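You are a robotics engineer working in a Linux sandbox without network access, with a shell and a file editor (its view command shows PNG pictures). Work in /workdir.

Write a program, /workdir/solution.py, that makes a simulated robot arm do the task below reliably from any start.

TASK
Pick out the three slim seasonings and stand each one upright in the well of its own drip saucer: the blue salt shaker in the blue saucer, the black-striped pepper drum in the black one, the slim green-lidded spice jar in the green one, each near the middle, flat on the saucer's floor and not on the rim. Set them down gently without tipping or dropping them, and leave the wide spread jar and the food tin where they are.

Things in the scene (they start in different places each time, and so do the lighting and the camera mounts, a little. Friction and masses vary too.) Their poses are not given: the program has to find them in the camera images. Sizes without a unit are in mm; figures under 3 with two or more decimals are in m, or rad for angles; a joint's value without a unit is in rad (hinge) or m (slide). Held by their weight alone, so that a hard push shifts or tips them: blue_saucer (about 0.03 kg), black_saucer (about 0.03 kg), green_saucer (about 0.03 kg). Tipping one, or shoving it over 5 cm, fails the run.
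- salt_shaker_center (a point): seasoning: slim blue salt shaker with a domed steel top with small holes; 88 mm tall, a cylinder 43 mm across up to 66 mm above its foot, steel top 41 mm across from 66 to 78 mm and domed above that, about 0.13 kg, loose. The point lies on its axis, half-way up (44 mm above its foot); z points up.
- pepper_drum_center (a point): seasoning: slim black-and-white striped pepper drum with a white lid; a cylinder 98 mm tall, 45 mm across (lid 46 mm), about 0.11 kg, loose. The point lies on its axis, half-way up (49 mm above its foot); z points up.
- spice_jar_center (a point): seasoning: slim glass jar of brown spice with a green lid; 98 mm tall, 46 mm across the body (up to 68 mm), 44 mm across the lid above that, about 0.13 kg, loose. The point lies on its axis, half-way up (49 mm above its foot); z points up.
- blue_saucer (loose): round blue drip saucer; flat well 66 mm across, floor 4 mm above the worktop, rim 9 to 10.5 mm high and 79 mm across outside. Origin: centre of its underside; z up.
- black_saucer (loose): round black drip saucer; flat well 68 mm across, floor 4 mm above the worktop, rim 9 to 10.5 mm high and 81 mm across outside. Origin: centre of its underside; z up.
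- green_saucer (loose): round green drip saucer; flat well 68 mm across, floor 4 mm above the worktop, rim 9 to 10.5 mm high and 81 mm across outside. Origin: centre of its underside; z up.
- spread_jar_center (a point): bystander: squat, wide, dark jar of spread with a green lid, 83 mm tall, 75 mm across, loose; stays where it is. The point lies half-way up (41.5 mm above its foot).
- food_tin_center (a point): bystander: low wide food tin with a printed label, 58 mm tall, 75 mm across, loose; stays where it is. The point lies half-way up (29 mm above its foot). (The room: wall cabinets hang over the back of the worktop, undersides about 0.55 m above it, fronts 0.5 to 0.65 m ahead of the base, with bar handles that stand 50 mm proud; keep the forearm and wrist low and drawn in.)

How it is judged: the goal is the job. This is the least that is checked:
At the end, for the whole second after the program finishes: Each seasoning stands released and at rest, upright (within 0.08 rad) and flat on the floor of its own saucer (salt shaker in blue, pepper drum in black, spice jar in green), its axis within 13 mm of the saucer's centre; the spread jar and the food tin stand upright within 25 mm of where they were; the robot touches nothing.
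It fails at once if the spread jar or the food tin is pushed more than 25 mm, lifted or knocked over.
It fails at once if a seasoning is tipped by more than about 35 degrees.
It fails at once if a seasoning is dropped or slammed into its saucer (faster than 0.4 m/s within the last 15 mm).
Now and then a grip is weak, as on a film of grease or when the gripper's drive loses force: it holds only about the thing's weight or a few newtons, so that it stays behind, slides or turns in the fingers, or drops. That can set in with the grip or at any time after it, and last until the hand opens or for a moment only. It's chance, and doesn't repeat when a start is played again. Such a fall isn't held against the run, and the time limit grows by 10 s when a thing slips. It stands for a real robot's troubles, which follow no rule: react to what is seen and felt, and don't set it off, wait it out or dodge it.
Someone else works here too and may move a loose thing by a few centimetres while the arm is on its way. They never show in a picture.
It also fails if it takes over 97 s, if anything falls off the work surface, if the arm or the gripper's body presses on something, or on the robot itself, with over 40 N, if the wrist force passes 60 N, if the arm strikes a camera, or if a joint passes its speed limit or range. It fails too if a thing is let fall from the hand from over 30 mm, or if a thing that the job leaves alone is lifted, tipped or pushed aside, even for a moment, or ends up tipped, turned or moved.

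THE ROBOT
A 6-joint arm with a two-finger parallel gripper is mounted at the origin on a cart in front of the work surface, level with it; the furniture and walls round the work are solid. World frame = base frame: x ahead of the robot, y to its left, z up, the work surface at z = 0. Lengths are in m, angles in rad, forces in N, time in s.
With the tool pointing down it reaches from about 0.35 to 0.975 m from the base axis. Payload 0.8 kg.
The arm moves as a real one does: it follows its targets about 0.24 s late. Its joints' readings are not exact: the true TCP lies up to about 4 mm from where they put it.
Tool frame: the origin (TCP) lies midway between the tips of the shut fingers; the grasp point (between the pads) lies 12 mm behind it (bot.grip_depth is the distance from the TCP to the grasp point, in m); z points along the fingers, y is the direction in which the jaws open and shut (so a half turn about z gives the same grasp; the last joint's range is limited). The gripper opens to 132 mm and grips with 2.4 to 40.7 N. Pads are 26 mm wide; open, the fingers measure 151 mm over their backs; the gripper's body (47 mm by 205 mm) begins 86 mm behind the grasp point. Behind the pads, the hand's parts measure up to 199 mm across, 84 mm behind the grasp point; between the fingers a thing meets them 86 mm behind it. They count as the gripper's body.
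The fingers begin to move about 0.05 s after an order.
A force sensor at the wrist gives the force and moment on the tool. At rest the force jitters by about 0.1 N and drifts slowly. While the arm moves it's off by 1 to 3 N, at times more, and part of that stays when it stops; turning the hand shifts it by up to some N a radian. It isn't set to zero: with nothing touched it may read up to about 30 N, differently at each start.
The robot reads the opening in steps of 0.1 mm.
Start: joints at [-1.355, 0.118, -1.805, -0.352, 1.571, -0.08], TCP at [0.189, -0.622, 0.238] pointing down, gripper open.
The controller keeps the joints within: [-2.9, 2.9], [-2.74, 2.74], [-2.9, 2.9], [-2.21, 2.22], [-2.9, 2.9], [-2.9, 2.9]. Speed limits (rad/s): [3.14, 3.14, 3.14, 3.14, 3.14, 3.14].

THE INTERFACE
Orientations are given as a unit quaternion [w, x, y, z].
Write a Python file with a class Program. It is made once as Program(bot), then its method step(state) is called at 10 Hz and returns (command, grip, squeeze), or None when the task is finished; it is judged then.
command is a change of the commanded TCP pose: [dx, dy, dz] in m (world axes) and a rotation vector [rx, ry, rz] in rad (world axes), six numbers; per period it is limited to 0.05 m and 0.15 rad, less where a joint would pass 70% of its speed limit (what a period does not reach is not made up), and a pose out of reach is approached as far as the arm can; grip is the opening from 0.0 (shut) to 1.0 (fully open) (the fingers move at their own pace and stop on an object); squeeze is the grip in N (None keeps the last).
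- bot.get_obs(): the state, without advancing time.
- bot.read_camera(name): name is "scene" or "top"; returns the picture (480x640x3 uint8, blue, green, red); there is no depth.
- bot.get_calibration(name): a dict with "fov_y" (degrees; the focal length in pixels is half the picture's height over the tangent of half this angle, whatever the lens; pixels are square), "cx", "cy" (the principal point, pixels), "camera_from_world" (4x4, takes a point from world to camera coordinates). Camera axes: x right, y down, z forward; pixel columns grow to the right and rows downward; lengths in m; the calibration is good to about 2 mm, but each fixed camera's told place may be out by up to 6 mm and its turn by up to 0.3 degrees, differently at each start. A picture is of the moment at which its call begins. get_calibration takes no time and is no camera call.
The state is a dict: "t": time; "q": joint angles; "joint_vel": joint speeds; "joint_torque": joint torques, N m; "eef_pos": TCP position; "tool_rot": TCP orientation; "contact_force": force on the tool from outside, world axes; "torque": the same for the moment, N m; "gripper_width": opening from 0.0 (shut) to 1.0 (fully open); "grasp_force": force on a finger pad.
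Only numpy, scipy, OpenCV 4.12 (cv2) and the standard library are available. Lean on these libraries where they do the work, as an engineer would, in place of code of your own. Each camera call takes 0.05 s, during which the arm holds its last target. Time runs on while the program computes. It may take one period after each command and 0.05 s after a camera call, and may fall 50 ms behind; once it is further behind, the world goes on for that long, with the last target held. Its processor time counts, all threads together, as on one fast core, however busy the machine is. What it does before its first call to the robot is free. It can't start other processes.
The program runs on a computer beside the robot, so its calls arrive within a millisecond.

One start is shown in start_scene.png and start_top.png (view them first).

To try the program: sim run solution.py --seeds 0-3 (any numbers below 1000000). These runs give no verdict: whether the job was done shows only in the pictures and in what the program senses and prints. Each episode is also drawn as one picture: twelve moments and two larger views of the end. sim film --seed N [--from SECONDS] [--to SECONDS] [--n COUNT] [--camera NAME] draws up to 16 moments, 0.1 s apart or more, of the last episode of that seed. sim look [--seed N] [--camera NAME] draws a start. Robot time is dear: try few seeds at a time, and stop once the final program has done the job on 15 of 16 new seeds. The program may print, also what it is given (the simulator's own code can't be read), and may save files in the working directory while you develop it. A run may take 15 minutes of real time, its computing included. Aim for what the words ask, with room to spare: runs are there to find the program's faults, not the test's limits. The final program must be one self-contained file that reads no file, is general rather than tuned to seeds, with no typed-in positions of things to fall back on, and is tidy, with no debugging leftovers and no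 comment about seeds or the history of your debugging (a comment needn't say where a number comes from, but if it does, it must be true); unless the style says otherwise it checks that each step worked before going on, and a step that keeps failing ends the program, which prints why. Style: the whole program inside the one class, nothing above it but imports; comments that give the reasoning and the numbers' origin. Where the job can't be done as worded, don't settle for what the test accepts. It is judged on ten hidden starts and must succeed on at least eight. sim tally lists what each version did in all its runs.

View /workdir/start_scene.png

View /workdir/start_top.png

```bash
cd /workdir; ls -la; sim --help; nproc; python3 -c "import cv2,scipy,numpy;print(cv2.__version__,scipy.__version__,numpy.__version__)"
```

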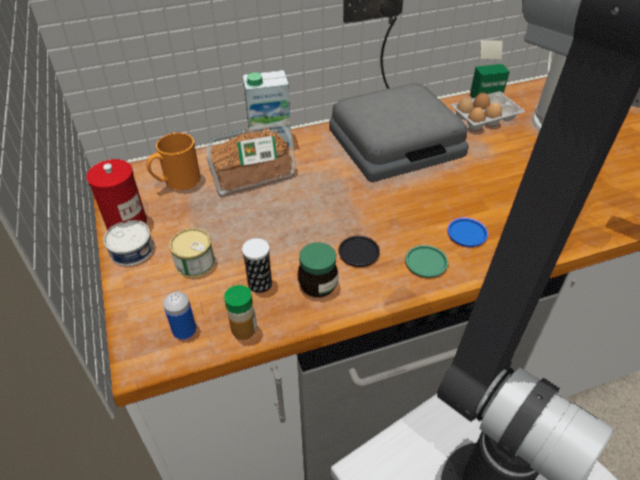

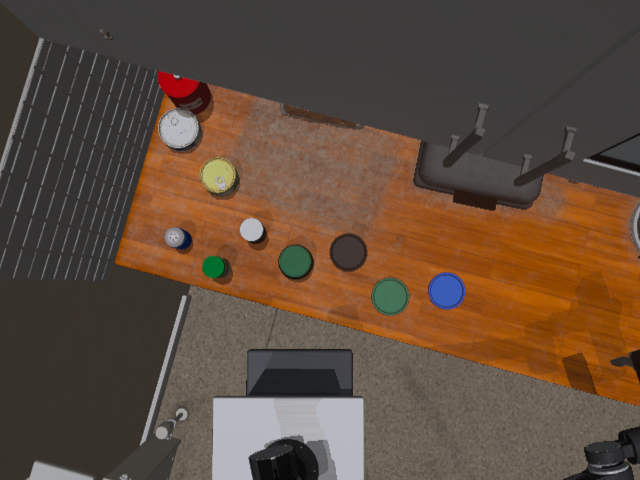

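```text
total 860
drwxr-xr-x  3 agent agent   4096 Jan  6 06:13 .
drwxr-xr-x 23 root  root    4096 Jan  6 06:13 ..
drwxr-xr-x  2 agent agent   4096 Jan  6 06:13 pics
-rw-r--r--  1 agent agent 451861 Jan  1  1970 start_scene.png
-rw-r--r--  1 agent agent 409971 Jan  1  1970 start_top.png
usage: sim [-h] {run,look,film,tally} ...

positional arguments:
  {run,look,film,tally}

options:
  -h, --help            show this help message and exit
4
4.12.0 1.16.1 2.3.5
```

```bash
cd /workdir; for c in run look film tally; do sim $c --help; done; sim look --seed 1; ls pics
```

```text
usage: sim run [-h] [--seeds SEEDS] [--film] program

positional arguments:
  program

options:
  -h, --help     show this help message and exit
  --seeds SEEDS
  --film
usage: sim look [-h] [--seed SEED] [--camera CAMERA]

options:
  -h, --help       show this help message and exit
  --seed SEED
  --camera CAMERA
usage: sim film [-h] [--seed SEED] [--from START] [--to STOP] [--n N]
                [--camera CAMERA]

options:
  -h, --help       show this help message and exit
  --seed SEED
  --from START
  --to STOP
  --n N
  --camera CAMERA
usage: sim tally [-h] [program]

positional arguments:
  program

options:
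  -h, --help  show this help message and exit
picture: /workdir/pics/look_1.png
look_1.png
```

```bash
cd /workdir; mkdir -p data; cat > cap.py <<'E'
import numpy as np, cv2, pickle, os, time
class Program:
    def __init__(s,bot):
        s.bot=bot
        d={}
        for n in('scene','top'):
            d[n]=bot.read_camera(n); d[n+'_cal']=bot.get_calibration(n)
        d['top2']=bot.read_camera('top')
        d['obs']=bot.get_obs()
        k=int(abs(np.array(d['top_cal']['camera_from_world'])[0,3])*1e7)
        pickle.dump(d,open('/workdir/data/c%d.pkl'%k,'wb'))
        print(k,d['top_cal'],d['scene_cal'],d['obs'],bot.grip_depth,[a for a in dir(bot) if a[0]!='_'])
    def step(s,st): return None
E
time sim run cap.py --seeds 0-11 | cut -c1-1800 | head -80; ls data pics
```

View /workdir/pics/look_1.png

```text
seed 0: ran (1.45 s)
  peaks (forces smoothed over 0.04 s; joint_speed as a share of its limit): {'wrist_N': 1.18, 'joint_speed': 0.01}
  printed:
    289780 {'fov_y': 41.26389784046488, 'cx': 317.53214006885514, 'cy': 234.29623206659988, 'camera_from_world': array([[ 0.00268289, -0.99999516,  0.00157514, -0.02897807],
           [-0.99747031, -0.002788  , -0.07102957,  0.50154496],
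           [ 0.07103361, -0.00138059, -0.99747297,  1.34029386],
           [ 0.        ,  0.        ,  0.        ,  1.        ]])} {'fov_y': 46.84925666265508, 'cx': 311.5229219143908, 'cy': 237.26668077100052, 'camera_from_world': array([[-0.55656495, -0.83054858, -0.02060386,  0.21138959],
           [-0.5853486 ,  0.40961015, -0.69970461,  0.33765141],
           [ 0.58957822, -0.37737062, -0.7141351 ,  0.75589259],
           [ 0.        ,  0.        ,  0.        ,  1.        ]])} {'t': 0.15, 'q': array([-1.35508277,  0.11850319, -1.81927345, -0.33597415,  1.57078907,
           -0.08010596]), 'joint_vel': array([ 0.00065687, -0.00646331,  0.01717242, -0.01793043, -0.01209166,
            0.00119509]), 'joint_torque': array([ 3.30834680e-02, -1.80084411e+01,  1.05417564e+01, -1.71066398e+00,
            5.96961862e-03, -1.48856510e-02]), 'eef_pos': array([ 0.18725875, -0.61253852,  0.22692824]), 'tool_rot': array([-0.01019128,  0.8034966 , -0.59510745, -0.01168178]), 'contact_force': array([  4.62888358,   9.97243463, -16.72614427]), 'torque': array([ 0.34946044, -0.01383263,  0.08225847]), 'grasp_force': 0.0, 'gripper_width': 0.9997884237569896} 0.0115 ['PlanningError', 'get_calibration', 'get_obs', 'grip_depth', 'read_camera']
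seed 1: ran (1.45 s)
  peaks (forces smoothed over 0.04 s; joint_speed as a share of its limit): {'wrist_N': 1.18, 'joint_speed': 0.01}
  printed:
    363172 {'fov_y': 41.26389784046488, 'cx': 317.53214006885514, 'cy': 234.29623206659988, 'camera_from_world': array([[-0.01930115, -0.99979779,  0.00564314, -0.0363173 ],
           [-0.99873342,  0.01901768, -0.04658198,  0.46883251],
           [ 0.04646524, -0.00653508, -0.99889853,  1.34753349],
           [ 0.        ,  0.        ,  0.        ,  1.        ]])} {'fov_y': 46.84925666265508, 'cx': 311.5229219143908, 'cy': 237.26668077100052, 'camera_from_world': array([[-0.51387773, -0.85784898, -0.004981  ,  0.23766145],
           [-0.606942  ,  0.36766788, -0.70458622,  0.35710925],
           [ 0.60625992, -0.35904799, -0.7096009 ,  0.74731051],
           [ 0.        ,  0.        ,  0.        ,  1.        ]])} {'t': 0.15, 'q': array([-1.35507718,  0.11850092, -1.81927827, -0.33594874,  1.57078638,
           -0.08010644]), 'joint_vel': array([ 3.63264453e-04, -5.44025846e-03,  1.62401821e-02, -1.81761814e-02,
           -1.21844125e-02,  3.26651612e-05]), 'joint_torque': array([-1.37092586e-02, -1.80267562e+01,  1.05467442e+01, -1.74689797e+00,
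            6.84237807e-03, -7.48740735e-04]), 'eef_pos': array([ 0.18725985, -0.6125298 ,  0.22692292]), 'tool_rot': array([-0.01019943,  0.80349825, -0.59510487, -0.01169322]), 'contact_force': array([ 1.18824484, -7.88328704, -5.06228864]), 'torque': array([ 0.07483073, -0.0036073 ,  0.02760733]), 'grasp_force': 0.0, 'gripper_width': 0.9997884237569896} 0.0115 ['PlanningError', 'get_calibration', 'get_obs', 'grip_depth', 'read_camera']
seed 2: ran (1.45 s)
  peaks (forces smoothed over 0.04 s; joint_speed as a share of its limit): {'wrist_N': 1.18, 'joint_speed': 0.01}
  printed:
    255718 {'fov_y': 41.26389784046488, 'cx': 317.53214006885514, 'cy': 234.29623206659988, 'camera_from_world': array([[-0.02940313, -0.9995556 , -0.00490395, -0.02557183],
           [-0.99722292,  0.02966965, -0.06830925,  0.48683906],
           [ 0.06842439,  0.00288182, -0.99765214,  1.36704169],
           [ 0.        ,  0.        ,  0.        ,  1.        ]])} {'fov_y': 46.84925666265508, 'cx': 311.5229219143908, 'cy': 237.26668077100052, 'camera_from_world': array([[-5.25085306e-01, -8.51049529e-01, -3.48112428e-04,
             2.03595401e-01],
           [-6.07711044e-01,  3.75235259e-01, -6.99918415e-01,
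             3.49280918e-01],
           [ 5.95795861e-01, -3.67305323e-01, -7.14222718e-01,
             7.62331198e-01],
           [ 0.00000000e+00,  0.00000000e+00,  0.00000000e+00,
             1.00000000e+00]])} {'t': 0.15, 'q': array([-1.35506672,  0.11850634, -1.81926533, -0.33597427,  1.57077215,
           -0.08012646]), 'joint_vel': array([ 1.88627285e-05, -6.05101133e-03,  1.73556265e-02, -1.87099814e-02,
           -1.09918064e-02,  5.74073406e-04]), 'joint_torque': array([-8.50844095e-03, -1.79916199e+01,  1.05716247e+01, -1.71266727e+00,
           -1.95936794e-02, -1.43985064e-02]), 'eef_pos': array([ 0.18726548, -0.61253964,  0.22693102]), 'tool_rot': array([-0.01018326,  0.80350759, -0.59509269, -0.0116854 ]), 'contact_force': array([ -0.62619943,  -2.84846427, -14.52919716]), 'torque': array([ 0.12564436, -0.18788056,  0.05266441]), 'grasp_force': 0.0, 'gripper_width': 0.9997884237569896} 0.0115 ['PlanningError', 'get_calibration', 'get_obs', 'grip_depth', 'read_camera']
seed 3: ran (1.45 s)
  peaks (forces smoothed over 0.04 s; joint_speed as a share of its limit): {'wrist_N': 1.18, 'joint_speed': 0.01}
  printed:
    348081 {'fov_y': 41.26389784046488, 'cx': 317.53214006885514, 'cy': 234.29623206659988, 'camera_from_world': array([[-0.01251096, -0.99991657, -0.0032141 , -0.03480813],
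           [-0.9984481 ,  0.0126669 , -0.05423036,  0.48185988],
           [ 0.05426655,  0.00253064, -0.99852328,  1.3678796 ],
           [ 0.        ,  0.        ,  0.        ,  1.        ]])} {'fov_y': 46.84925666265508, 'cx': 311.5229219143908, 'cy': 237.26668077100052, 'camera_from_world': array([[-0.49847829, -0.86672446,  0.01755303,  0.21292163],
           [-0.62484313,  0.34518277, -0.70029987,  0.36187678],
           [ 0.60090802, -0.36005218, -0.71363294,  0.76172555],
           [ 0.        ,  0.        ,  0.        ,  1.        ]])} {'t': 0.15, 'q': array([-1.35508607,  0.11851077, -1.81926844, -0.33596418,  1.57079979,
           -0.08010678]), 'joint_vel': array([ 0.00042659, -0.00688918,  0.01717086, -0.01794172, -0.01138484,
            0.0008396 ]), 'joint_torque': array([ 6.59529535e-03, -1.79980888e+01,  1.05209894e+01, -1.68081202e+00,
            1.83141038e-02,  2.43002615e-02]), 'eef_pos': array([ 0.18725911, -0.61253842,  0.2269248 ]), 'tool_rot': array([-0.01019947,  0.80349574, -0.59510846, -0.01168296]), 'contact_force': array([ 4.058269  ,  0.45702743, -0.92066998]), 'torque': array([ 0.05182397, -0.04454561,  0.02800816]), 'grasp_force': 0.0, 'gripper_width': 0.9997884237569896} 0.0115 ['PlanningError', 'get_calibration', 'get_obs', 'grip_depth', 'read_camera']
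seed 4: ran (1.45 s)
  peaks (forces smoothed over 0.04 s; joint_speed as a share of its limit): {'wrist_N': 1.18, 'joint_speed': 0.01}
  printed:
    332154 {'fov_y': 41.26389784046488, 'cx': 317.53214006885514, 'cy': 234.29623206659988, 'camera_from_world': array([[-0.03291256, -0.99943918,  0.00617207, -0.03321545],
           [-0.99678034,  0.032372  , -0.07335536,  0.50714801],
           [ 0.07311442, -0.00856651, -0.99728677,  1.33089504],
           [ 0.        ,  0.        ,  0.        ,  1.        ]])} {'fov_y': 46.84925666265508, 'cx': 311.5229219143908, 'cy': 237.26668077100052, 'camera_from_world': array([[-0.53158723, -0.84698507,  0.0055948 ,  0.22420316],
           [-0.61095015,  0.37885458, -0.69513245,  0.35611842],
           [ 0.58664719, -0.37294168, -0.71885991,  0.77685525],
           [ 0.        ,  0.        ,  0.        ,  1.        ]])} {'t': 0.15, 'q': array([-1.35507284,  0.11850686, -1.81928281, -0.33596515,  1.57079015,
           -0.08011648]), 'joint_vel': array([ 0.00089875, -0.00688112,  0.01618539, -0.01802108, -0.01187204,
            0.00057034]), 'joint_torque': array([ 2.23310089e-04, -1.80453678e+01,  1.05501495e+01, -1.72448778e+00,
            2.98753430e-02, -2.80074253e-02]), 'eef_pos': array([ 0.18726383, -0.61253091,  0.226919  ]), 'tool_rot': array([-0.01019894,  0.80350255, -0.59509914, -0.01168972]), 'contact_force': array([-10.52448361,  -0.43361382,  -4.15991944]), 'torque': array([-0.00447221,  0.29169699,  0.09083495]), 'grasp_force': 0.0, 'gripper_width': 0.9997884237569896} 0.0115 ['PlanningError', 'get_calibration', 'get_obs', 'grip_depth', 'read_camera']
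seed 5: ran (1.45 s)
  peaks (forces smoothed over 0.04 s; joint_speed as a share of its limit): {'wrist_N': 1.18, 'joint_speed': 0.01}
  printed:
    336782 {'fov_y': 41.26389784046488, 'cx': 317.53214006885514, 'cy': 234.29623206659988, 'camera_from_world': array([[-0.01986071, -0.99980007,  0.00231939, -0.03367829],
           [-0.99666393,  0.01961463, -0.07922298,  0.49149879],
           [ 0.07916165, -0.00388508, -0.99685422,  1.35996127],
           [ 0.        ,  0.        ,  0.        ,  1.        ]])} {'fov_y': 46.84925666265508, 'cx': 311.5229219143908, 'cy': 237.26668077100052, 'camera_from_world': array([[-0.52178392, -0.85303641, -0.00839252,  0.24085357],
           [-0.58398015,  0.3643449 , -0.72541022,  0.3673622 ],
           [ 0.62185909, -0.37360632, -0.68826563,  0.74561101],
           [ 0.        ,  0.        ,  0.        ,  1.        ]])} {'t': 0.15, 'q': array([-1.35507684,  0.11849996, -1.81927006, -0.33596057,  1.57078162,
           -0.080109  ]), 'joint_vel': array([ 0.00085202, -0.00591696,  0.01738866, -0.01736156, -0.01234871,
data:
c255718.pkl
c288963.pkl
c289780.pkl
c332154.pkl
c336782.pkl
c348081.pkl
c363172.pkl
c372992.pkl
c470718.pkl
c572430.pkl
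c618191.pkl

pics:
look_1.png

real	0m41.906s
user	0m0.070s
sys	0m0.007s
```

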